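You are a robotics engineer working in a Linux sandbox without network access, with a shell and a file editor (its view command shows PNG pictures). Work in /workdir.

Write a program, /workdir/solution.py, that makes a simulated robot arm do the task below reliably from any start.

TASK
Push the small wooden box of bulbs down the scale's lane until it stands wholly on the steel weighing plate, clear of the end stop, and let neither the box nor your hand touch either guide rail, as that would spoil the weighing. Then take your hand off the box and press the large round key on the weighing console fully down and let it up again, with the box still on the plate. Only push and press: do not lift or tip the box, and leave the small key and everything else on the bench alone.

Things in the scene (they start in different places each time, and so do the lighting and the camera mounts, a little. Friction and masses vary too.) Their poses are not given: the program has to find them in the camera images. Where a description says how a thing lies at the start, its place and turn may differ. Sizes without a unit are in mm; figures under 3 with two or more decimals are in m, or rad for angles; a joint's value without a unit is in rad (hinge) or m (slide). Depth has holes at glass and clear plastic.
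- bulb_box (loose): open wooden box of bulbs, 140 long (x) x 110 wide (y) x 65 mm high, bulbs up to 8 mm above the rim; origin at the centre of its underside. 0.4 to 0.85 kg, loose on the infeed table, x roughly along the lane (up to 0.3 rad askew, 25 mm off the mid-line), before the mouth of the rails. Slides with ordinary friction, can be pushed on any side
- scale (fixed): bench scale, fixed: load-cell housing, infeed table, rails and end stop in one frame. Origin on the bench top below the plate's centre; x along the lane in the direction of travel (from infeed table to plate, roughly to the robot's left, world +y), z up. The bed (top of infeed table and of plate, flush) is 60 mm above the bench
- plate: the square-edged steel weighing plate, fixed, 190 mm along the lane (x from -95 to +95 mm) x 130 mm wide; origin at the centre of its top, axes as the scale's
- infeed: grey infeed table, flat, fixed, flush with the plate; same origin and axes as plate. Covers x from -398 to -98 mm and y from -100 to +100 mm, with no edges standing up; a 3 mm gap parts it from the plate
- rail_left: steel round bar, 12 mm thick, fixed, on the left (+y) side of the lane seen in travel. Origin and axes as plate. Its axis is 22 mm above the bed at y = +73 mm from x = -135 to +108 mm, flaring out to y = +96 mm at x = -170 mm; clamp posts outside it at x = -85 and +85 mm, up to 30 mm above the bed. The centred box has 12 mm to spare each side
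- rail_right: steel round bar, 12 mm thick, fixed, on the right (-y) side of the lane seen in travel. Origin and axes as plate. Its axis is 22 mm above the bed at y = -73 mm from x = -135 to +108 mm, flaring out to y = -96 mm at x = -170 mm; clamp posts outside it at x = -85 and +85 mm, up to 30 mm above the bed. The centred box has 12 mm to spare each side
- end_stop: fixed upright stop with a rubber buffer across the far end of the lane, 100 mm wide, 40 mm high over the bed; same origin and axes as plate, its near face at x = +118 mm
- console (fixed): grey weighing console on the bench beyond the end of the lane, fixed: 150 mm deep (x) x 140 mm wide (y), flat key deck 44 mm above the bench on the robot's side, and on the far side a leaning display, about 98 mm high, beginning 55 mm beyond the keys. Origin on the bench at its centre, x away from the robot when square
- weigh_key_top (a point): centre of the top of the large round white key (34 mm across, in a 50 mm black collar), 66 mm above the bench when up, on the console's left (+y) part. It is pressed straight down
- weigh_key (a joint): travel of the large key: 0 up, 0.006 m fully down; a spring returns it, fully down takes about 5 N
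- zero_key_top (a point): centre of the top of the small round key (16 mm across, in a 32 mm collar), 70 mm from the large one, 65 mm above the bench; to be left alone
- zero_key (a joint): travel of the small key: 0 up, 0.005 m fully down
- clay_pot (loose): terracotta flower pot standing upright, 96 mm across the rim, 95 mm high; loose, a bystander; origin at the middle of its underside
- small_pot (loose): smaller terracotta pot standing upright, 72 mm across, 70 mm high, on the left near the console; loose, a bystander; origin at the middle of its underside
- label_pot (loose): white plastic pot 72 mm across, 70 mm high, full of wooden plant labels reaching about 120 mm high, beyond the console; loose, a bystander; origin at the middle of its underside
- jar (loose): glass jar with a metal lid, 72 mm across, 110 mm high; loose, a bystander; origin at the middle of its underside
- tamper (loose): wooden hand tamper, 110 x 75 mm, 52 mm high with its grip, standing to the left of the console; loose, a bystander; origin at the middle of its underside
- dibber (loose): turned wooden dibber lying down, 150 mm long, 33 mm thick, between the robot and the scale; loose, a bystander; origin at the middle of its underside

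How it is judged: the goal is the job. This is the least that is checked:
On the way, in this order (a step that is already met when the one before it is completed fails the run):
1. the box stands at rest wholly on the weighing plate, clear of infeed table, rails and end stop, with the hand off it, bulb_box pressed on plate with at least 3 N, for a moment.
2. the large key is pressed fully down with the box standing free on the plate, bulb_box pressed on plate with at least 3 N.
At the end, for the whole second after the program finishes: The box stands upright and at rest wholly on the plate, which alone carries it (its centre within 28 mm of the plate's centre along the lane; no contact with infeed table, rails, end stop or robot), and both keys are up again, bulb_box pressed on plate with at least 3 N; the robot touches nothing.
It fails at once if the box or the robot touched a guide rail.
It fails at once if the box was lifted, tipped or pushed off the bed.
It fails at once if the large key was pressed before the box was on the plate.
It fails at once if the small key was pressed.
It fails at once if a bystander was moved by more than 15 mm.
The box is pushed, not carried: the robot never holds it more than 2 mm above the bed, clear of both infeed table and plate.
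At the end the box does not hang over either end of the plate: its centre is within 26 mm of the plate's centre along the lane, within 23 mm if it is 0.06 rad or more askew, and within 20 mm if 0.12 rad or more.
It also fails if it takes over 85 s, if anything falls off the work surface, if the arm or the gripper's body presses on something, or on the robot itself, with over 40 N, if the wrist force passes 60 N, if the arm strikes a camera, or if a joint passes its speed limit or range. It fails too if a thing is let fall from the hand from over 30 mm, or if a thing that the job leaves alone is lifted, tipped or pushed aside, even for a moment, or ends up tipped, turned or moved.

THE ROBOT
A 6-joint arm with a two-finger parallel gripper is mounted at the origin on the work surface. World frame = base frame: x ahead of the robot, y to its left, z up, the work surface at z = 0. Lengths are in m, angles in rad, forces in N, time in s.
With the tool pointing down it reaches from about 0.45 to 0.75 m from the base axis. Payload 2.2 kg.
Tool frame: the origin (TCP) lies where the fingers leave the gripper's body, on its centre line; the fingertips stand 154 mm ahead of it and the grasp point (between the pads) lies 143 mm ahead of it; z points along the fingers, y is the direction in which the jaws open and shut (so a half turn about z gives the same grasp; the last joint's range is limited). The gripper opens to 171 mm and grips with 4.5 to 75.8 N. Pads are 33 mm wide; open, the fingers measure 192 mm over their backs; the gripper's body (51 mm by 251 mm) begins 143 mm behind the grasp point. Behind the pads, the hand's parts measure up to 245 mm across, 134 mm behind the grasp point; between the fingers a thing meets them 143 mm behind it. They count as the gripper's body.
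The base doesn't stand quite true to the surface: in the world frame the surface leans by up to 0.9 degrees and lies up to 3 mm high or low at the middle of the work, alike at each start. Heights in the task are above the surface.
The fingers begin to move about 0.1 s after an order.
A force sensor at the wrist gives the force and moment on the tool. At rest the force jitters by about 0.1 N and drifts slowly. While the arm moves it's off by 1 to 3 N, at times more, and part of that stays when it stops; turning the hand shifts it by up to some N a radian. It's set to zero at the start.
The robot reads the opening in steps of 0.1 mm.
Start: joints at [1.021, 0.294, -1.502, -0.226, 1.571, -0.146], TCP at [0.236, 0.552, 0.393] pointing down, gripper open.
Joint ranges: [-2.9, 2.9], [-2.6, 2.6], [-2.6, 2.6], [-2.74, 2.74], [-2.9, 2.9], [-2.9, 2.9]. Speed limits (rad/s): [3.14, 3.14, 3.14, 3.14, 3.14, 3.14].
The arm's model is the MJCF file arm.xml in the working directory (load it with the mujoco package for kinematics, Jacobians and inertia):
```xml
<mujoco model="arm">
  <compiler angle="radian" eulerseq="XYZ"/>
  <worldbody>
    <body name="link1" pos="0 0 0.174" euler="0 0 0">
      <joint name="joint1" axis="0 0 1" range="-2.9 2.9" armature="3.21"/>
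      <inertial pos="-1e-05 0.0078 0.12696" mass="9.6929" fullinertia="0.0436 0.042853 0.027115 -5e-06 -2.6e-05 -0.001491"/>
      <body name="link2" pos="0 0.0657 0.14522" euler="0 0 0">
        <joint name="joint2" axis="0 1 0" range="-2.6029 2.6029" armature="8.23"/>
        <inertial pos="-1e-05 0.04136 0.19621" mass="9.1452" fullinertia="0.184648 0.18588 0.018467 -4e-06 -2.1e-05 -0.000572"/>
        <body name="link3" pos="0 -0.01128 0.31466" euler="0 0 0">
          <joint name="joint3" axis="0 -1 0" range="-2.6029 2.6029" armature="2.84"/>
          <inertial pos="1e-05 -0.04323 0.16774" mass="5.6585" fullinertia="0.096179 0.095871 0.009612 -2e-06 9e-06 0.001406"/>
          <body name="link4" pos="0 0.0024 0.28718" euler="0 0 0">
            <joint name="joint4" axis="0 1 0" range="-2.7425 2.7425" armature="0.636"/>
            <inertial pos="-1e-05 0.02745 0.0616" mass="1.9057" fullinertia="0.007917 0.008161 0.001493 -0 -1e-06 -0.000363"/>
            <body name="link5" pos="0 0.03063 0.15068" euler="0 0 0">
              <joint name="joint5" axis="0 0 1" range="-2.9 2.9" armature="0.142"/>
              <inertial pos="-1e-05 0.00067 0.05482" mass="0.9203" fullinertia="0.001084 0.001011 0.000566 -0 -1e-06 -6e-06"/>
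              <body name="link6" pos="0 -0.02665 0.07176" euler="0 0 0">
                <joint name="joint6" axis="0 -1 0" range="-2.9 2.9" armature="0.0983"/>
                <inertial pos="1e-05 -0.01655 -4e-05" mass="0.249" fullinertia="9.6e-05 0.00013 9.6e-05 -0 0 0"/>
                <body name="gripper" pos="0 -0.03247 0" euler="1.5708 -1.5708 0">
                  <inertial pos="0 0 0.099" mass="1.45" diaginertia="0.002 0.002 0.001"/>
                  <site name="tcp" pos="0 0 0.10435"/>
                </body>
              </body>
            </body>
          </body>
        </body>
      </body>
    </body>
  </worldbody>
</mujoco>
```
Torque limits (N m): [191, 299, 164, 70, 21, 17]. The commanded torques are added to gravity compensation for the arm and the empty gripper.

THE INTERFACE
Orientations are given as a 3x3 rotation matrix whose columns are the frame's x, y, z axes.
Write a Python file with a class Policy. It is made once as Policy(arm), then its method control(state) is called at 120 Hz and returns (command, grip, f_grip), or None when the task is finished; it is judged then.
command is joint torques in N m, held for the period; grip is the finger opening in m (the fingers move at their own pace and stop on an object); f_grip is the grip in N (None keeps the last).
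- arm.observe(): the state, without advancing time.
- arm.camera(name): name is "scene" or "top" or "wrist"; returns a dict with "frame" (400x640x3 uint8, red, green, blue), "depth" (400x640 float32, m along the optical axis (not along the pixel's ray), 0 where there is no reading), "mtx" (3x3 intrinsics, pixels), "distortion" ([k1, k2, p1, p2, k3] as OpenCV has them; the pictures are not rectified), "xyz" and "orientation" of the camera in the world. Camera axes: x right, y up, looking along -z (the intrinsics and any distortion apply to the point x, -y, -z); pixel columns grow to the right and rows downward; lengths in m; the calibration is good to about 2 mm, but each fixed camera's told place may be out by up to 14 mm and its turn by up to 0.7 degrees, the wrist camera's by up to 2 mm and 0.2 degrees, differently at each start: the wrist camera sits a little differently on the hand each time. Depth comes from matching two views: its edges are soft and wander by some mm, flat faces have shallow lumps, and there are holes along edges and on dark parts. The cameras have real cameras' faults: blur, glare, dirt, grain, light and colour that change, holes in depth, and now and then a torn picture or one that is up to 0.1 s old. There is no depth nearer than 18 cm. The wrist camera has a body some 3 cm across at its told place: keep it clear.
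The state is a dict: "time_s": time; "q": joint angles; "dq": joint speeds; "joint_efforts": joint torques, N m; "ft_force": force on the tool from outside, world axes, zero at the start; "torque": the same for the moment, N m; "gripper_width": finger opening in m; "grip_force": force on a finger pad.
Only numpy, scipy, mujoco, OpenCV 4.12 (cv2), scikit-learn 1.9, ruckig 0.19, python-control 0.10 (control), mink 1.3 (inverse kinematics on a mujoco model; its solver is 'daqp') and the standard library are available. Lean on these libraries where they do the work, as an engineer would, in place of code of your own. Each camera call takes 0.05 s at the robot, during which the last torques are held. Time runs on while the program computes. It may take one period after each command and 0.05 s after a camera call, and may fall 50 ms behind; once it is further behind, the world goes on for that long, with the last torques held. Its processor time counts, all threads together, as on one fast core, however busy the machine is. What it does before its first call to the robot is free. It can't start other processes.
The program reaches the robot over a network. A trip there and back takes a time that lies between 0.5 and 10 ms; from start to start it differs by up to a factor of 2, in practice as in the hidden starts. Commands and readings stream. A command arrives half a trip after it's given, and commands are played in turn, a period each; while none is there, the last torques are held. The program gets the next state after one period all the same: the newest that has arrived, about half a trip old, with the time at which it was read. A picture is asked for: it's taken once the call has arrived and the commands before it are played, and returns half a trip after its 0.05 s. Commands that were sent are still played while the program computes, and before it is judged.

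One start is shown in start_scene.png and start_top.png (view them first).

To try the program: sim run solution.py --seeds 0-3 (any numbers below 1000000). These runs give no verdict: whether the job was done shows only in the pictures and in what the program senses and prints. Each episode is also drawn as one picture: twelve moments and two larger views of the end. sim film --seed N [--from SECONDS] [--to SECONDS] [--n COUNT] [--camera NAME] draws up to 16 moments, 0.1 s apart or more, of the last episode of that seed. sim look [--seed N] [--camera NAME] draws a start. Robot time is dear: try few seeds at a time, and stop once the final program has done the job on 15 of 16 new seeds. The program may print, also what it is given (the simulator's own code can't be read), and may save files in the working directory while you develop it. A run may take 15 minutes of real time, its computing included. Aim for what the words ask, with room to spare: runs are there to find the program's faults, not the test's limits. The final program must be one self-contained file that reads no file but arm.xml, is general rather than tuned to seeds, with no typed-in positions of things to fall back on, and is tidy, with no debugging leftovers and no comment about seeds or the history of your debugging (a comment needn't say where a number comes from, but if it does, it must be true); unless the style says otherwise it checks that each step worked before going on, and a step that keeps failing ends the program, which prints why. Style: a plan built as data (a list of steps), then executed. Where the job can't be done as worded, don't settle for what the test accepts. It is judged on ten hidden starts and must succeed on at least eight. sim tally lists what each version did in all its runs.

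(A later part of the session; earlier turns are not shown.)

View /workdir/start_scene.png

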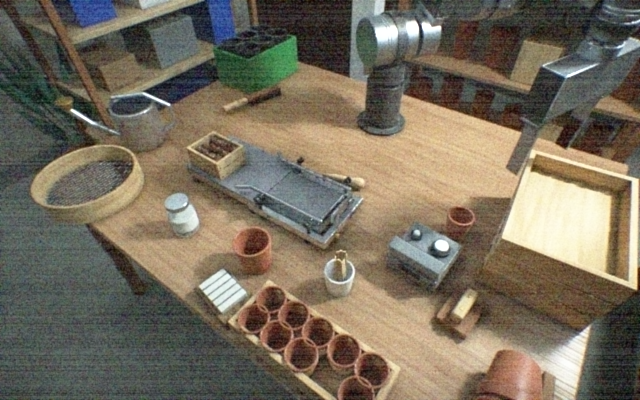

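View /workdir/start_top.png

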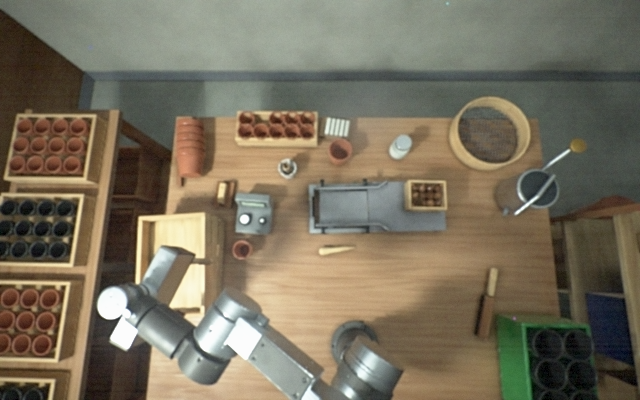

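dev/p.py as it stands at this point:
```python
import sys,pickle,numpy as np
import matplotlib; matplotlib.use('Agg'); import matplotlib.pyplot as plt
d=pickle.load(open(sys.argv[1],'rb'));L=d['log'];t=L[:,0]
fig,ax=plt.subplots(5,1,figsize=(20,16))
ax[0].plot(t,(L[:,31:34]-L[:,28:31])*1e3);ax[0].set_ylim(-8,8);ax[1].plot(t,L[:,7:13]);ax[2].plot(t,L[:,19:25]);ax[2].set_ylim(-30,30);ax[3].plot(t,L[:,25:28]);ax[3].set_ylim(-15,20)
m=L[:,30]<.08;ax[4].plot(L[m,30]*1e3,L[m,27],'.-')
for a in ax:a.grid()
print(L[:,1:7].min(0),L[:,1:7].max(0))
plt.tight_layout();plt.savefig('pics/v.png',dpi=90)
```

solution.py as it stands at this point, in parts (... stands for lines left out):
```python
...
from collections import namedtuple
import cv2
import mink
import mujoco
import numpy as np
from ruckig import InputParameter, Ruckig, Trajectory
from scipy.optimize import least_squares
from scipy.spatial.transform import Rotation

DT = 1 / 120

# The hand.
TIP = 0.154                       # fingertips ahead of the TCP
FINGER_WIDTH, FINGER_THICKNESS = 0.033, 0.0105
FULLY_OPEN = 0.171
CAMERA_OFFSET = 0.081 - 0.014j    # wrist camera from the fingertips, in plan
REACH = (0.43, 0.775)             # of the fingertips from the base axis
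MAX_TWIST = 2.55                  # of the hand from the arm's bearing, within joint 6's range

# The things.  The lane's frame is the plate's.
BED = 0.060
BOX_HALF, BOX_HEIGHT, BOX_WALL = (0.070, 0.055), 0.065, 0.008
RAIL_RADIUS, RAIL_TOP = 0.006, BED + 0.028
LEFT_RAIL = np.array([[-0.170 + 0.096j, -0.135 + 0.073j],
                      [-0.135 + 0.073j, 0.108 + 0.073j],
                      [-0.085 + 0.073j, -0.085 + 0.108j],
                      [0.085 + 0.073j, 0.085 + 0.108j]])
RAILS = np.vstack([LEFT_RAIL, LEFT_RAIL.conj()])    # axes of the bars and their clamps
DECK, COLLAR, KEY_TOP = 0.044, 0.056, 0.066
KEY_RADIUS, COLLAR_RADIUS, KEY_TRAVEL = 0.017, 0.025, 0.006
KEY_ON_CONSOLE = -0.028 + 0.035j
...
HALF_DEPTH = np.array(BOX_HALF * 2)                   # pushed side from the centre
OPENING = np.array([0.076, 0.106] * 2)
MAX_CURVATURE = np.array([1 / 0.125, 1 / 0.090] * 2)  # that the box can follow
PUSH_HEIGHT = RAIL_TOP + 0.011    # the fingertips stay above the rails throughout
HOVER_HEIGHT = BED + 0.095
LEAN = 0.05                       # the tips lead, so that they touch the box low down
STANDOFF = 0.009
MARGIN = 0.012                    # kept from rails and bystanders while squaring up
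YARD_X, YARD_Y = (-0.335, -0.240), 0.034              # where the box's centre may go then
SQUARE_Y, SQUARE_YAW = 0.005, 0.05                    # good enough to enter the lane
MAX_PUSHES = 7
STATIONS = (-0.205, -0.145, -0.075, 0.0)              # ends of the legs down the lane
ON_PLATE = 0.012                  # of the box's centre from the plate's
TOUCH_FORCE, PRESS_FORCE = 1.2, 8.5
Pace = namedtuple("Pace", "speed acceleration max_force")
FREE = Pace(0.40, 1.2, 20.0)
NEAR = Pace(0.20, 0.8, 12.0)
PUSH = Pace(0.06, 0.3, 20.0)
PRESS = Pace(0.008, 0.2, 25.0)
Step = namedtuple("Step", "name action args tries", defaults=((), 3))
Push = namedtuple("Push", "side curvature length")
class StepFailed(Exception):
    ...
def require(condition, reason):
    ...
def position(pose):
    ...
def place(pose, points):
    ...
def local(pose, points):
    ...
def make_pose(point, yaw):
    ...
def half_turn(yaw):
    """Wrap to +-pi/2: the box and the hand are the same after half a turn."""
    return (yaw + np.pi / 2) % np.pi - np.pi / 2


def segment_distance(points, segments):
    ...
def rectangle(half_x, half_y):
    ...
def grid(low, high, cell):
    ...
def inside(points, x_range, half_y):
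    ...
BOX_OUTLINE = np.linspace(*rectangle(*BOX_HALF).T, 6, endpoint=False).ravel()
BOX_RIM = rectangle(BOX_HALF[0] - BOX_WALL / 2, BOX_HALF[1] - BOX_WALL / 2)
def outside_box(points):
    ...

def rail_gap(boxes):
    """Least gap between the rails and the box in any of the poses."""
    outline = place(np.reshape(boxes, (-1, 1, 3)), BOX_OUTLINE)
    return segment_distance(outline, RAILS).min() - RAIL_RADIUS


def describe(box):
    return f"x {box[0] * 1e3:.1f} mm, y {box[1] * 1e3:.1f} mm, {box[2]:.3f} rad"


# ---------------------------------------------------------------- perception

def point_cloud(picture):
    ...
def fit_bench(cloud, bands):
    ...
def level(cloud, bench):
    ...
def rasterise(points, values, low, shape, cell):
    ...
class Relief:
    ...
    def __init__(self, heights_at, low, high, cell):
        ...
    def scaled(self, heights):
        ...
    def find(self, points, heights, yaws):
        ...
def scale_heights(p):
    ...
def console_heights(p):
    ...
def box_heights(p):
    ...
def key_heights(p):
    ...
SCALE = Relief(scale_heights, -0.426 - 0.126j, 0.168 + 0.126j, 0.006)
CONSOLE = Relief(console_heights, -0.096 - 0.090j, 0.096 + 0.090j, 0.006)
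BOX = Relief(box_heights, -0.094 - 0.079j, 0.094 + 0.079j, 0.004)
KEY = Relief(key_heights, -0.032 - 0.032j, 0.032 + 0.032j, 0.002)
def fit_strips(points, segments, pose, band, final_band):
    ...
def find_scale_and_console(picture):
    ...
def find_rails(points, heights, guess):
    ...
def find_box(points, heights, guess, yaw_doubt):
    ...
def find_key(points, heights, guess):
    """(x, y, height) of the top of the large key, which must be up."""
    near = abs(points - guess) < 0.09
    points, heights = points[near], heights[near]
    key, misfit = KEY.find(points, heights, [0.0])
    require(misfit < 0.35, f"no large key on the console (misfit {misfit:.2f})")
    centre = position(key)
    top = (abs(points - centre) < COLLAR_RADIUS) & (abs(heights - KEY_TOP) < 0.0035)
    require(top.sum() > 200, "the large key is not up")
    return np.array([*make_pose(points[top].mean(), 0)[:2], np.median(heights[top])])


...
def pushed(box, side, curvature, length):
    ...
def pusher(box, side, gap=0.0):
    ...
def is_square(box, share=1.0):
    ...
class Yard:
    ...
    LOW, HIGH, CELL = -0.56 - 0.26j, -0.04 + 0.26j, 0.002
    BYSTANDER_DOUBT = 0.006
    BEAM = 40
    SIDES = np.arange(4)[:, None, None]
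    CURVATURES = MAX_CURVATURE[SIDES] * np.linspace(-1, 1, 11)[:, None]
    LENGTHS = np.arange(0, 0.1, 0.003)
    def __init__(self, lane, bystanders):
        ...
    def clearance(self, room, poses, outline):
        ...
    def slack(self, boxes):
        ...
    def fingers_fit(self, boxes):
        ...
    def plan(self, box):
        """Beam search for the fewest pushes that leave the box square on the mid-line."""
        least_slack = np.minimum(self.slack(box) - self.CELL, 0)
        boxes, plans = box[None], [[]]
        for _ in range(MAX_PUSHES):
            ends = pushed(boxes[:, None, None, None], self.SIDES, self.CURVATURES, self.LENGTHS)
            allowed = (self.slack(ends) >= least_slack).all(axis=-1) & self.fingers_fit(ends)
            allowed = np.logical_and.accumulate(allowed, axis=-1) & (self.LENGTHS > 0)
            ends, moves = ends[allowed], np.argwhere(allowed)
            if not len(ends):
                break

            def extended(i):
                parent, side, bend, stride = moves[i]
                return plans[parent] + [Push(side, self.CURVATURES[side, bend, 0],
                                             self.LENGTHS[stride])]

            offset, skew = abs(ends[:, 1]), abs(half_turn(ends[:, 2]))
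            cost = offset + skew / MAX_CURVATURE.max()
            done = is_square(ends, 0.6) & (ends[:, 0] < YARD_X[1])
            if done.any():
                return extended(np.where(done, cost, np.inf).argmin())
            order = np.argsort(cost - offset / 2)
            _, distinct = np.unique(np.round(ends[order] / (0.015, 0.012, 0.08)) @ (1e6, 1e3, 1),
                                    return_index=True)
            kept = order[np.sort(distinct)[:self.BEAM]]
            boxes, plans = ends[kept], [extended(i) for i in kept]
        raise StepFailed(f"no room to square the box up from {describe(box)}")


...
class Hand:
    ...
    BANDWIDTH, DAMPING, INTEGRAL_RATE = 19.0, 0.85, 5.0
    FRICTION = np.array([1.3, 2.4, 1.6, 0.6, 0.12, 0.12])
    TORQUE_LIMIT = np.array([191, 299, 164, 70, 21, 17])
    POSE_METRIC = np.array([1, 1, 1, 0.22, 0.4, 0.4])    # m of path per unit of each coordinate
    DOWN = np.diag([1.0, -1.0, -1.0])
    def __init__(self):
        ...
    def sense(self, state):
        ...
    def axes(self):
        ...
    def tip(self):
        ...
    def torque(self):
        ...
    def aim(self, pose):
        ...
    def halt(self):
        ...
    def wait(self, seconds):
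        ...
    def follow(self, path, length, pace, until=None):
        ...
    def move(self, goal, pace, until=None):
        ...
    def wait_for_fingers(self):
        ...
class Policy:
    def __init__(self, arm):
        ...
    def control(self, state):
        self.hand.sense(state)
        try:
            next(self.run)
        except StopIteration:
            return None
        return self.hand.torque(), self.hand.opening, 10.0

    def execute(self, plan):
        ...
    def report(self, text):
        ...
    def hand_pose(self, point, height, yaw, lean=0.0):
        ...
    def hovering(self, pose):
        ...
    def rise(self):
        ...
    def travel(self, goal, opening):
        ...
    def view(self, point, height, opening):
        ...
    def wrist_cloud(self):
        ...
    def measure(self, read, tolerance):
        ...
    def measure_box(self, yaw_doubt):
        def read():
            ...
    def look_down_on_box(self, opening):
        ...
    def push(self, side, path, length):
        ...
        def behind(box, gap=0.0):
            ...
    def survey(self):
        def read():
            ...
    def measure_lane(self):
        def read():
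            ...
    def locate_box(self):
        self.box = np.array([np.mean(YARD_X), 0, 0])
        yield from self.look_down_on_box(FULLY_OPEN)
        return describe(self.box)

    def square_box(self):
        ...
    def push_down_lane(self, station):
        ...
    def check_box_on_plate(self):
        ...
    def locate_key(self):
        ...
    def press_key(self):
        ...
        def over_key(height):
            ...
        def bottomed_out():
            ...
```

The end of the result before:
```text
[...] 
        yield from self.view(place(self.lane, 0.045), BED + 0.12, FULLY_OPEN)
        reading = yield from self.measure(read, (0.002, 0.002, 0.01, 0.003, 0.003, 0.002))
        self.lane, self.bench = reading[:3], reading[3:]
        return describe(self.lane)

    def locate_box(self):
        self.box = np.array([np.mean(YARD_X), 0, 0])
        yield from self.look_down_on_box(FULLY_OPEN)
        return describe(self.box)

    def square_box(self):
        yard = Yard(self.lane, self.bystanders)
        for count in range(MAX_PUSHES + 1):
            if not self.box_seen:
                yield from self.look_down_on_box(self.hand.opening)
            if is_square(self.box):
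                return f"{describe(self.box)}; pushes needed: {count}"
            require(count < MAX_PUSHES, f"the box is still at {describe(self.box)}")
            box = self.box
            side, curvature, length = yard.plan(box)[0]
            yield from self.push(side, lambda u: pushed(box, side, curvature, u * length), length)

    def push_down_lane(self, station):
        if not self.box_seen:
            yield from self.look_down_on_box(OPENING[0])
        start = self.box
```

```bash
cd /workdir; python - <<'E'
s=open('solution.py').read()
def rep(a,b):
    global s
    assert s.count(a)==1,(s.count(a),a)
    s=s.replace(a,b)
rep("the box and the hand are the same after","the box is the same after")
rep("def describe(box):\n    return f\"x {box[0] * 1e3:.1f} mm, y {box[1] * 1e3:.1f} mm, {box[2]:.3f} rad\"","def describe(pose):\n    return f\"x {pose[0] * 1e3:.1f} mm, y {pose[1] * 1e3:.1f} mm, {pose[2]:.3f} rad\"")
rep('''    centre = position(key)
    top = (abs(points - centre) <''','''    top = (abs(points - position(key)) <''')
rep("    return np.array([*make_pose(points[top].mean(), 0)[:2], np.median(heights[top])])","    centre = points[top].mean()\n    return np.array([centre.real, centre.imag, np.median(heights[top])])")
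rep("FULLY_OPEN = 0.171\n","FULLY_OPEN = 0.171\nGRIP_FORCE = 10.0                 # only holds the fingers together for the key\n")
rep("self.hand.opening, 10.0","self.hand.opening, GRIP_FORCE")
rep("        least_slack = np.min","        # A box that starts beyond a limit may stay there, but not go further.\n        least_slack = np.min")
rep("            order = np.argsort(cost - offset / 2)\n","            # Go on from the most promising poses, leaving out near duplicates.\n            order = np.argsort(cost - offset / 2)\n")
rep('''        yield from self.look_down_on_box(FULLY_OPEN)
''','''        yield from self.look_down_on_box(FULLY_OPEN)
        self.bystanders = self.bystanders[outside_box(local(self.box, self.bystanders)) > 0.02]
''')
rep("        self.box = np.array([np.mean(YARD_X), 0, 0])\n","        self.box = np.array([np.mean(YARD_X), 0, 0])    # only says where to look\n")
open('solution.py','w').write(s)
E
sim run solution.py --seeds 1000-1007 > data/final1.txt; cut -c1-170 data/final1.txt
```

```text
seed 1000: ran (41.84 s, 1.23 s of it while the program computed)
  peaks (forces smoothed over 0.04 s; joint_speed as a share of its limit): {'wrist_N': 13.59, 'joint_speed': 0.63}
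  printed:
      0.5 s  find the scale and the console: lane at x 548.1 mm, y 49.2 mm, 1.511 rad, console at x 607.2 mm, y 356.1 mm, 0.080 rad
      3.0 s  measure the lane: x 543.1 mm, y 45.8 mm, 1.499 rad
      4.7 s  find the box: x -271.4 mm, y -9.2 mm, 0.463 rad
     16.1 s  square the box up before the rails: x -323.3 mm, y 0.6 mm, -0.005 rad; pushes needed: 2
     21.0 s  push the box to x = -205 mm: x -204.3 mm, y -0.0 mm, 0.001 rad, 11.9 mm from the rails
     23.6 s  push the box to x = -145 mm: x -144.4 mm, y -0.4 mm, 0.001 rad, 11.6 mm from the rails
     26.4 s  push the box to x = -75 mm: x -74.4 mm, y -0.5 mm, 0.001 rad, 11.4 mm from the rails
     29.2 s  push the box to x = 0 mm: x 0.7 mm, y -0.3 mm, -0.001 rad, 11.7 mm from the rails
     30.9 s  take the hand off the box: x 0.1 mm, y -0.5 mm, 0.001 rad, 11.4 mm from the rails
     32.6 s  find the large key: its top is 64.8 mm above the bench
     37.1 s  press the large key: stopped by 10.8 N after 5.9 mm of felt travel
     38.7 s  check that the key is up again: its top is 64.8 mm above the bench
     40.4 s  check that the box is still on the plate: x 0.0 mm, y -0.5 mm, 0.001 rad, 11.5 mm from the rails
     40.4 s  done
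seed 1001: ran (36.43 s, 1.17 s of it while the program computed)
  peaks (forces smoothed over 0.04 s; joint_speed as a share of its limit): {'wrist_N': 15.48, 'joint_speed': 0.62}
  printed:
      0.5 s  find the scale and the console: lane at x 547.7 mm, y -12.2 mm, 1.691 rad, console at x 418.6 mm, y 331.0 mm, 0.240 rad
      3.2 s  measure the lane: x 552.1 mm, y 0.1 mm, 1.702 rad
      4.9 s  find the box: x -276.8 mm, y -26.2 mm, 0.081 rad
     11.2 s  square the box up before the rails: x -277.7 mm, y -1.7 mm, 0.024 rad; pushes needed: 1
     15.3 s  push the box to x = -205 mm: x -205.7 mm, y 0.1 mm, -0.000 rad, 11.9 mm from the rails
     17.9 s  push the box to x = -145 mm: x -145.6 mm, y -0.4 mm, 0.001 rad, 11.6 mm from the rails
     20.7 s  push the box to x = -75 mm: x -75.6 mm, y -0.3 mm, 0.000 rad, 11.7 mm from the rails
     23.5 s  push the box to x = 0 mm: x -0.6 mm, y -0.5 mm, 0.002 rad, 11.4 mm from the rails
     25.1 s  take the hand off the box: x -1.4 mm, y -0.6 mm, -0.001 rad, 11.4 mm from the rails
     27.0 s  find the large key: its top is 66.0 mm above the bench
     31.5 s  press the large key: stopped by 12.6 N after 6.0 mm of felt travel
     33.1 s  check that the key is up again: its top is 66.0 mm above the bench
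     35.0 s  check that the box is still on the plate: x -1.5 mm, y -0.5 mm, -0.001 rad, 11.4 mm from the rails
     35.0 s  done
seed 1002: ran (48.95 s, 1.5 s of it while the program computed)
  peaks (forces smoothed over 0.04 s; joint_speed as a share of its limit): {'wrist_N': 13.22, 'joint_speed': 0.63}
  printed:
      0.4 s  find the scale and the console: lane at x 545.1 mm, y 20.8 mm, 1.541 rad, console at x 537.0 mm, y 326.9 mm, -0.360 rad
      3.0 s  measure the lane: x 539.2 mm, y 28.2 mm, 1.530 rad
      4.7 s  find the box: x -328.4 mm, y 16.0 mm, 1.548 rad
     23.0 s  square the box up before the rails: x -318.2 mm, y -0.3 mm, 0.001 rad; pushes needed: 3
     27.9 s  push the box to x = -205 mm: x -204.7 mm, y -0.3 mm, -0.000 rad, 11.7 mm from the rails
     30.4 s  push the box to x = -145 mm: x -145.1 mm, y -0.6 mm, 0.001 rad, 11.4 mm from the rails
     33.2 s  push the box to x = -75 mm: x -75.0 mm, y -0.6 mm, -0.001 rad, 11.4 mm from the rails
     36.1 s  push the box to x = 0 mm: x 0.1 mm, y -0.6 mm, -0.003 rad, 11.2 mm from the rails
     37.7 s  take the hand off the box: x -0.8 mm, y -0.6 mm, -0.002 rad, 11.3 mm from the rails
     39.4 s  find the large key: its top is 66.4 mm above the bench
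     44.2 s  press the large key: stopped by 10.8 N after 5.9 mm of felt travel
     45.8 s  check that the key is up again: its top is 66.4 mm above the bench
     47.5 s  check that the box is still on the plate: x -0.7 mm, y -0.6 mm, -0.001 rad, 11.4 mm from the rails
     47.5 s  done
seed 1003: ran (41.8 s, 1.13 s of it while the program computed)
  peaks (forces smoothed over 0.04 s; joint_speed as a share of its limit): {'wrist_N': 13.02, 'joint_speed': 0.49}
  printed:
      0.5 s  find the scale and the console: lane at x 534.2 mm, y 28.8 mm, 1.631 rad, console at x 577.5 mm, y 306.2 mm, 0.120 rad
      3.0 s  measure the lane: x 529.4 mm, y 19.8 mm, 1.631 rad
      4.7 s  find the box: x -272.1 mm, y -2.3 mm, -0.619 rad
     16.4 s  square the box up before the rails: x -332.5 mm, y 0.2 mm, 0.007 rad; pushes needed: 2
     21.4 s  push the box to x = -205 mm: x -205.5 mm, y 0.0 mm, -0.000 rad, 12.0 mm from the rails
     24.0 s  push the box to x = -145 mm: x -145.5 mm, y -0.3 mm, 0.000 rad, 11.7 mm from the rails
     26.8 s  push the box to x = -75 mm: x -75.5 mm, y -0.3 mm, 0.000 rad, 11.6 mm from the rails
     29.6 s  push the box to x = 0 mm: x -0.5 mm, y -0.4 mm, 0.000 rad, 11.6 mm from the rails
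     31.2 s  take the hand off the box: x -1.4 mm, y -0.4 mm, 0.005 rad, 11.3 mm from the rails
     32.9 s  find the large key: its top is 65.8 mm above the bench
     37.1 s  press the large key: stopped by 10.4 N after 5.9 mm of felt travel
     38.7 s  check that the key is up again: its top is 65.7 mm above the bench
     40.4 s  check that the box is still on the plate: x -1.4 mm, y -0.3 mm, 0.005 rad, 11.4 mm from the rails
     40.4 s  done
seed 1004: ran (36.2 s, 0.97 s of it while the program computed)
  peaks (forces smoothed over 0.04 s; joint_speed as a share of its limit): {'wrist_N': 14.17, 'joint_speed': 0.55}
  printed:
      0.4 s  find the scale and the console: lane at x 523.0 mm, y 22.0 mm, 1.571 rad, console at x 455.5 mm, y 373.9 mm, 0.400 rad
      2.9 s  measure the lane: x 525.0 mm, y 40.7 mm, 1.581 rad
      4.5 s  find the box: x -280.5 mm, y 30.6 mm, 0.015 rad
     10.8 s  square the box up before the rails: x -280.0 mm, y 0.9 mm, 0.020 rad; pushes needed: 1
     15.0 s  push the box to x = -205 mm: x -205.9 mm, y 0.2 mm, -0.002 rad, 12.0 mm from the rails
     17.6 s  push the box to x = -145 mm: x -145.8 mm, y -0.3 mm, 0.000 rad, 11.7 mm from the rails
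     20.4 s  push the box to x = -75 mm: x -75.8 mm, y -0.5 mm, -0.001 rad, 11.5 mm from the rails
     23.2 s  push the box to x = 0 mm: x -0.8 mm, y -0.5 mm, 0.001 rad, 11.5 mm from the rails
     24.8 s  take the hand off the box: x -1.8 mm, y -0.5 mm, 0.002 rad, 11.3 mm from the rails
     26.6 s  find the large key: its top is 66.4 mm above the bench
     31.3 s  press the large key: stopped by 11.4 N after 6.0 mm of felt travel
     32.9 s  check that the key is up again: its top is 66.5 mm above the bench
     34.8 s  check that the box is still on the plate: x -1.7 mm, y -0.5 mm, 0.001 rad, 11.4 mm from the rails
     34.8 s  done
seed 1005: ran (36.03 s, 0.97 s of it while the program computed)
  peaks (forces smoothed over 0.04 s; joint_speed as a share of its limit): {'wrist_N': 14.54, 'joint_speed': 0.56}
  printed:
      0.5 s  find the scale and the console: lane at x 511.2 mm, y 63.6 mm, 1.631 rad, console at x 444.3 mm, y 383.8 mm, -0.080 rad
      2.9 s  measure the lane: x 524.0 mm, y 76.3 mm, 1.620 rad
      4.6 s  find the box: x -280.2 mm, y 11.3 mm, -0.063 rad
     10.7 s  square the box up before the rails: x -281.3 mm, y -0.2 mm, -0.006 rad; pushes needed: 1
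     14.9 s  push the box to x = -205 mm: x -203.0 mm, y 0.4 mm, 0.001 rad, 11.6 mm from the rails
     17.5 s  push the box to x = -145 mm: x -143.1 mm, y -0.3 mm, 0.001 rad, 11.7 mm from the rails
     20.3 s  push the box to x = -75 mm: x -73.0 mm, y -0.4 mm, -0.000 rad, 11.5 mm from the rails
     23.1 s  push the box to x = 0 mm: x 2.1 mm, y -0.4 mm, 0.003 rad, 11.4 mm from the rails
     24.8 s  take the hand off the box: x 1.4 mm, y -0.3 mm, 0.002 rad, 11.5 mm from the rails
     26.5 s  find the large key: its top is 64.7 mm above the bench
     31.2 s  press the large key: stopped by 11.6 N after 5.9 mm of felt travel
     32.8 s  check that the key is up again: its top is 64.8 mm above the bench
     34.6 s  check that the box is still on the plate: x 1.4 mm, y -0.3 mm, -0.000 rad, 11.7 mm from the rails
     34.6 s  done
seed 1006: ran (36.25 s, 1.02 s of it while the program computed)
  peaks (forces smoothed over 0.04 s; joint_speed as a share of its limit): {'wrist_N': 12.85, 'joint_speed': 0.62}
  printed:
      0.4 s  find the scale and the console: lane at x 538.9 mm, y 55.7 mm, 1.481 rad, console at x 584.1 mm, y 373.8 mm, 0.040 rad
      2.9 s  measure the lane: x 536.3 mm, y 49.9 mm, 1.474 rad
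      4.6 s  find the box: x -308.4 mm, y -26.2 mm, 0.027 rad
     10.8 s  square the box up before the rails: x -309.0 mm, y 0.2 mm, 0.031 rad; pushes needed: 1
     15.5 s  push the box to x = -205 mm: x -203.0 mm, y 0.2 mm, -0.003 rad, 12.0 mm from the rails
     18.1 s  push the box to x = -145 mm: x -143.0 mm, y -0.3 mm, 0.001 rad, 11.7 mm from the rails
     20.9 s  push the box to x = -75 mm: x -73.0 mm, y -0.2 mm, -0.001 rad, 11.7 mm from the rails
     23.7 s  push the box to x = 0 mm: x 2.1 mm, y -0.2 mm, 0.002 rad, 11.7 mm from the rails
     25.3 s  take the hand off the box: x 1.1 mm, y -0.0 mm, -0.001 rad, 11.9 mm from the rails
     27.1 s  find the large key: its top is 65.1 mm above the bench
     31.4 s  press the large key: stopped by 10.2 N after 6.0 mm of felt travel
     33.0 s  check that the key is up again: its top is 65.1 mm above the bench
     34.8 s  check that the box is still on the plate: x 1.1 mm, y 0.0 mm, -0.002 rad, 11.9 mm from the rails
     34.8 s  done
seed 1007: ran (35.29 s, 1.0 s of it while the program computed)
  peaks (forces smoothed over 0.04 s; joint_speed as a share of its limit): {'wrist_N': 12.99, 'joint_speed': 0.58}
  printed:
      0.4 s  find the scale and the console: lane at x 517.5 mm, y 56.3 mm, 1.466 rad, console at x 517.7 mm, y 320.1 mm, -0.240 rad
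      2.9 s  measure the lane: x 523.0 mm, y 66.8 mm, 1.460 rad
      4.5 s  find the box: x -268.4 mm, y 13.8 mm, -0.146 rad
     10.7 s  square the box up before the rails: x -270.1 mm, y 0.7 mm, -0.011 rad; pushes needed: 1
     14.8 s  push the box to x = -205 mm: x -202.9 mm, y -0.1 mm, -0.000 rad, 11.9 mm from the rails
     17.3 s  push the box to x = -145 mm: x -142.9 mm, y -0.5 mm, 0.001 rad, 11.6 mm from the rails
     20.1 s  push the box to x = -75 mm: x -72.9 mm, y -0.4 mm, -0.000 rad, 11.6 mm from the rails
     22.9 s  push the box to x = 0 mm: x 2.6 mm, y 0.7 mm, -0.002 rad, 11.2 mm from the rails
     24.5 s  take the hand off the box: x 1.6 mm, y 0.9 mm, -0.001 rad, 11.0 mm from the rails
     26.1 s  find the large key: its top is 65.4 mm above the bench
     30.6 s  press the large key: stopped by 10.6 N after 6.0 mm of felt travel
     32.2 s  check that the key is up again: its top is 65.3 mm above the bench
     33.8 s  check that the box is still on the plate: x 1.6 mm, y 1.0 mm, -0.001 rad, 11.0 mm from the rails
     33.8 s  done
seed 1000 drawn, picture: /workdir/pics/film_20_1000.png
seed 1001 drawn, picture: /workdir/pics/film_20_1001.png
seed 1002 drawn, picture: /workdir/pics/film_20_1002.png
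seed 1003 drawn, picture: /workdir/pics/film_20_1003.png
seed 1004 drawn, picture: /workdir/pics/film_20_1004.png
seed 1005 drawn, picture: /workdir/pics/film_20_1005.png
seed 1006 drawn, picture: /workdir/pics/film_20_1006.png
seed 1007 drawn, picture: /workdir/pics/film_20_1007.png
8 run
```

```bash
cd /workdir; sim run solution.py --seeds 1008-1015 > data/final2.txt; grep -E "^seed|peaks|fail|giving|find the box|square|press the|still on|done" data/final2.txt | cut -c1-150; cat data/final?.txt | grep -oE "[0-9.]+ mm from the rails" | sort -n | head -2; sim tally; python - <<'E'
import cv2,glob,numpy as np
T=[]
for s in range(1000,1016):
    im=cv2.imread(glob.glob(f'pics/film_*_{s}.png')[0]);w=cv2.resize(im[675:,:600],(400,300));cv2.putText(w,str(s),(300,25),0,.8,(0,255,255),2);T.append(w)
cv2.imwrite('pics/v.png',np.vstack([np.hstack(T[i:i+4]) for i in range(0,16,4)]))
E
```

View /workdir/pics/v.png

```text
seed 1008: ran (35.93 s, 1.07 s of it while the program computed)
  peaks (forces smoothed over 0.04 s; joint_speed as a share of its limit): {'wrist_N': 13.12, 'joint_speed': 0.56}
      4.9 s  find the box: x -287.0 mm, y 12.6 mm, -0.057 rad
     10.9 s  square the box up before the rails: x -287.3 mm, y 2.4 mm, 0.002 rad; pushes needed: 1
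     31.4 s  press the large key: stopped by 10.4 N after 5.9 mm of felt travel
     34.5 s  check that the box is still on the plate: x -0.3 mm, y -0.4 mm, 0.004 rad, 11.3 mm from the rails
     34.5 s  done
seed 1009: ran (41.93 s, 1.43 s of it while the program computed)
  peaks (forces smoothed over 0.04 s; joint_speed as a share of its limit): {'wrist_N': 13.45, 'joint_speed': 0.57}
      4.8 s  find the box: x -238.8 mm, y -0.5 mm, -0.469 rad
     16.7 s  square the box up before the rails: x -280.1 mm, y 2.0 mm, 0.009 rad; pushes needed: 2
     37.0 s  press the large key: stopped by 10.7 N after 5.9 mm of felt travel
     40.5 s  check that the box is still on the plate: x -1.6 mm, y -0.4 mm, 0.001 rad, 11.6 mm from the rails
     40.5 s  done
seed 1010: ran (50.71 s, 1.52 s of it while the program computed)
  peaks (forces smoothed over 0.04 s; joint_speed as a share of its limit): {'wrist_N': 16.02, 'joint_speed': 0.62}
      4.7 s  find the box: x -255.9 mm, y -1.4 mm, -1.176 rad
     25.0 s  square the box up before the rails: x -310.7 mm, y -1.2 mm, 0.005 rad; pushes needed: 3
     45.8 s  press the large key: stopped by 13.0 N after 5.9 mm of felt travel
     49.3 s  check that the box is still on the plate: x -0.1 mm, y -0.2 mm, -0.000 rad, 11.7 mm from the rails
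     49.3 s  done
seed 1011: ran (36.83 s, 0.89 s of it while the program computed)
  peaks (forces smoothed over 0.04 s; joint_speed as a share of its limit): {'wrist_N': 13.85, 'joint_speed': 0.56}
      4.6 s  find the box: x -307.9 mm, y 34.1 mm, -0.022 rad
     11.0 s  square the box up before the rails: x -309.0 mm, y 1.5 mm, -0.016 rad; pushes needed: 1
     31.9 s  press the large key: stopped by 10.9 N after 5.5 mm of felt travel
     35.4 s  check that the box is still on the plate: x -0.5 mm, y 0.1 mm, 0.001 rad, 11.9 mm from the rails
     35.4 s  done
seed 1012: ran (35.57 s, 0.91 s of it while the program computed)
  peaks (forces smoothed over 0.04 s; joint_speed as a share of its limit): {'wrist_N': 13.33, 'joint_speed': 0.62}
      4.7 s  find the box: x -282.4 mm, y -13.0 mm, 0.150 rad
     10.7 s  square the box up before the rails: x -283.6 mm, y -0.4 mm, 0.027 rad; pushes needed: 1
     30.8 s  press the large key: stopped by 10.6 N after 5.9 mm of felt travel
     34.1 s  check that the box is still on the plate: x -1.4 mm, y -0.4 mm, 0.000 rad, 11.6 mm from the rails
     34.1 s  done
seed 1013: ran (50.54 s, 1.33 s of it while the program computed)
  peaks (forces smoothed over 0.04 s; joint_speed as a share of its limit): {'wrist_N': 13.08, 'joint_speed': 0.62}
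      4.7 s  find the box: x -286.9 mm, y 4.1 mm, -1.417 rad
     25.6 s  square the box up before the rails: x -243.2 mm, y -0.0 mm, 0.004 rad; pushes needed: 3
     45.5 s  press the large key: stopped by 10.5 N after 5.9 mm of felt travel
     49.1 s  check that the box is still on the plate: x -0.7 mm, y -0.6 mm, -0.001 rad, 11.4 mm from the rails
     49.1 s  done
seed 1014: ran (42.73 s, 1.18 s of it while the program computed)
  peaks (forces smoothed over 0.04 s; joint_speed as a share of its limit): {'wrist_N': 15.17, 'joint_speed': 0.62}
      4.7 s  find the box: x -303.3 mm, y 13.7 mm, 0.342 rad
     17.0 s  square the box up before the rails: x -295.7 mm, y -1.7 mm, 0.009 rad; pushes needed: 2
     37.8 s  press the large key: stopped by 12.2 N after 5.9 mm of felt travel
     41.3 s  check that the box is still on the plate: x -1.4 mm, y -0.3 mm, -0.001 rad, 11.6 mm from the rails
     41.3 s  done
seed 1015: ran (43.15 s, 1.0 s of it while the program computed)
  peaks (forces smoothed over 0.04 s; joint_speed as a share of its limit): {'wrist_N': 15.15, 'joint_speed': 0.56}
      4.6 s  find the box: x -262.3 mm, y -4.1 mm, -0.599 rad
     16.8 s  square the box up before the rails: x -333.0 mm, y -1.9 mm, 0.002 rad; pushes needed: 2
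     38.1 s  press the large key: stopped by 12.0 N after 6.0 mm of felt travel
     41.7 s  check that the box is still on the plate: x -0.5 mm, y 0.4 mm, -0.000 rad, 11.6 mm from the rails
     41.7 s  done
seed 1008 drawn, picture: /workdir/pics/film_28_1008.png
seed 1009 drawn, picture: /workdir/pics/film_28_1009.png
seed 1010 drawn, picture: /workdir/pics/film_28_1010.png
seed 1011 drawn, picture: /workdir/pics/film_28_1011.png
seed 1012 drawn, picture: /workdir/pics/film_28_1012.png
seed 1013 drawn, picture: /workdir/pics/film_28_1013.png
seed 1014 drawn, picture: /workdir/pics/film_28_1014.png
seed 1015 drawn, picture: /workdir/pics/film_28_1015.png
11.0 mm from the rails
11.0 mm from the rails
version 1, dev/grab.py: 3 runs, on seeds 0-2; peak wrist force 3 N, highest fall 0 mm, largest shift of a thing to be left alone 0 mm
version 2, dev/views.py: 3 runs, on seeds 1-3; peak wrist force 3 N, highest fall 0 mm, largest shift of a thing to be left alone 0 mm
version 3, dev/logged.py: 2 runs, on seeds 2-3; peak wrist force 32 N, highest fall 0 mm, largest shift of a thing to be left alone 0 mm
version 4, dev/logged.py: 4 runs, on seeds 1,11,26,34; peak wrist force 14 N, highest fall 0 mm, largest shift of a thing to be left alone 0 mm
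version 5, solution.py as it stands: 16 runs, on seeds 1000-1015; peak wrist force 16 N, highest fall 0 mm, largest shift of a thing to be left alone 0 mm
```

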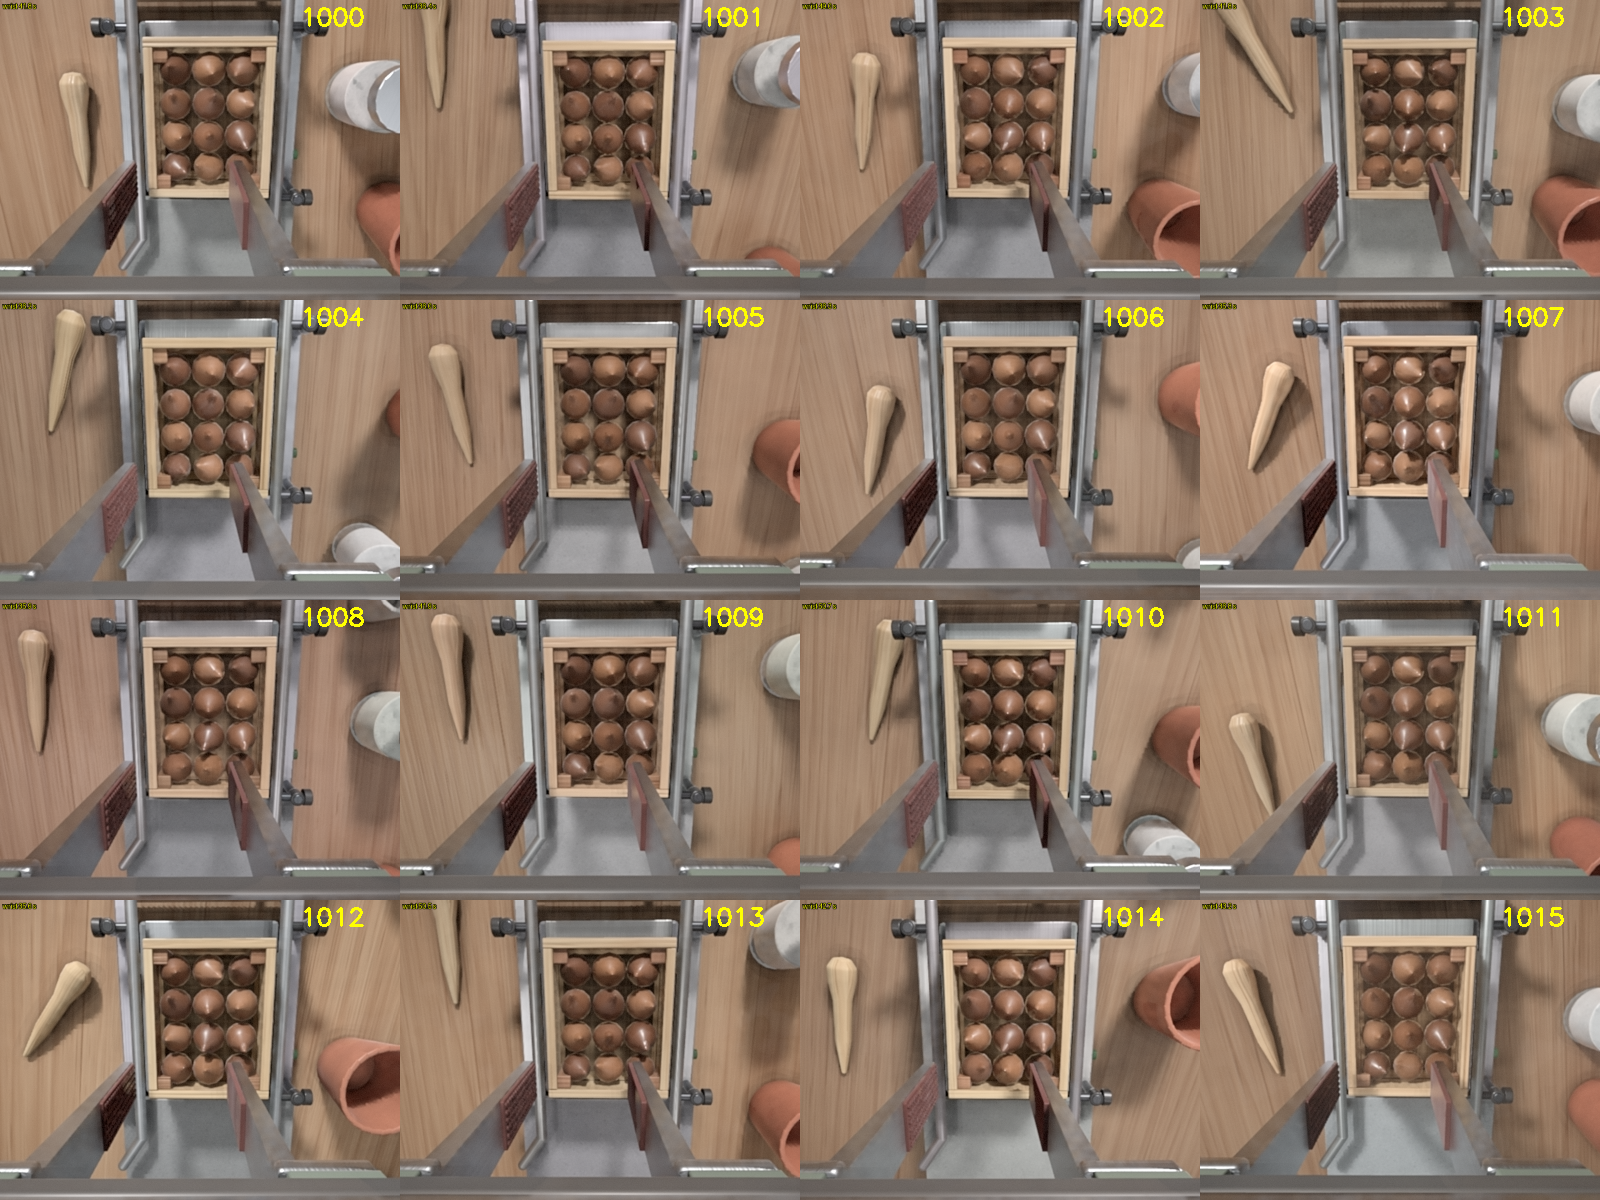

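```bash
cd /workdir; cat > dev/t6.py <<'E'
import sys;sys.path.insert(0,'.')
from solution import *
import collections
rng=np.random.default_rng(1)
for wide in (0,1):
  C=collections.Counter();gap=1
  while C.total()<300:
    lane=np.array([rng.uniform(.51,.57),rng.uniform(-.01,.1),np.pi/2+rng.uniform(-.2,.2)])
    c=complex(rng.uniform(-.33,-.17),-rng.uniform(.185,.25));by=c+.046*np.exp(1j*np.linspace(0,6.3,60))
    box=np.array([rng.uniform(-.335,-.235),rng.uniform(-.038,.038),rng.uniform(-1,1)*(1.57 if wide else .4)]);b0=box
    if rail_gap(box)<.006: continue
    Y=Yard(lane,by);n=0
    try:
        while not is_square(box) and n<12:
            p=Y.plan(box)[0];gap=min(gap,rail_gap(pushed(box,p.side,p.curvature,np.linspace(0,p.length,15)))-min(rail_gap(b0),.012))
            box=pushed(box,p.side,p.curvature*rng.uniform(.95,1),p.length)+rng.normal(size=3)*[.001,.001,.005];box[2]=half_turn(box[2]);n+=1
    except StepFailed as e: print(e,b0.round(3),lane.round(2),np.round(c,3),n);n=-1
    C[n]+=1
  print(sorted(C.items()),gap)
E
OMP_NUM_THREADS=1 python dev/t6.py; grep -n -iE "seed|debug|pickle" solution.py; wc -l solution.py
```

```text
no room to square the box up from x -237.2 mm, y -34.4 mm, 0.289 rad [-0.237 -0.034  0.289] [0.51 0.   1.66] (-0.314-0.185j) 0
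[(-1, 1), (0, 2), (1, 180), (2, 113), (3, 4)] -0.0007713161136500921
no room to square the box up from x -250.9 mm, y -35.0 mm, -1.118 rad [-0.247 -0.031 -1.181] [0.54 0.04 1.52] (-0.196-0.188j) 1
no room to square the box up from x -243.9 mm, y 35.0 mm, 0.488 rad [-0.244  0.035  0.488] [0.52 0.08 1.4 ] (-0.292-0.207j) 0
[(-1, 2), (0, 1), (1, 66), (2, 152), (3, 77), (4, 2)] -0.0005029459262707748
754 solution.py
```

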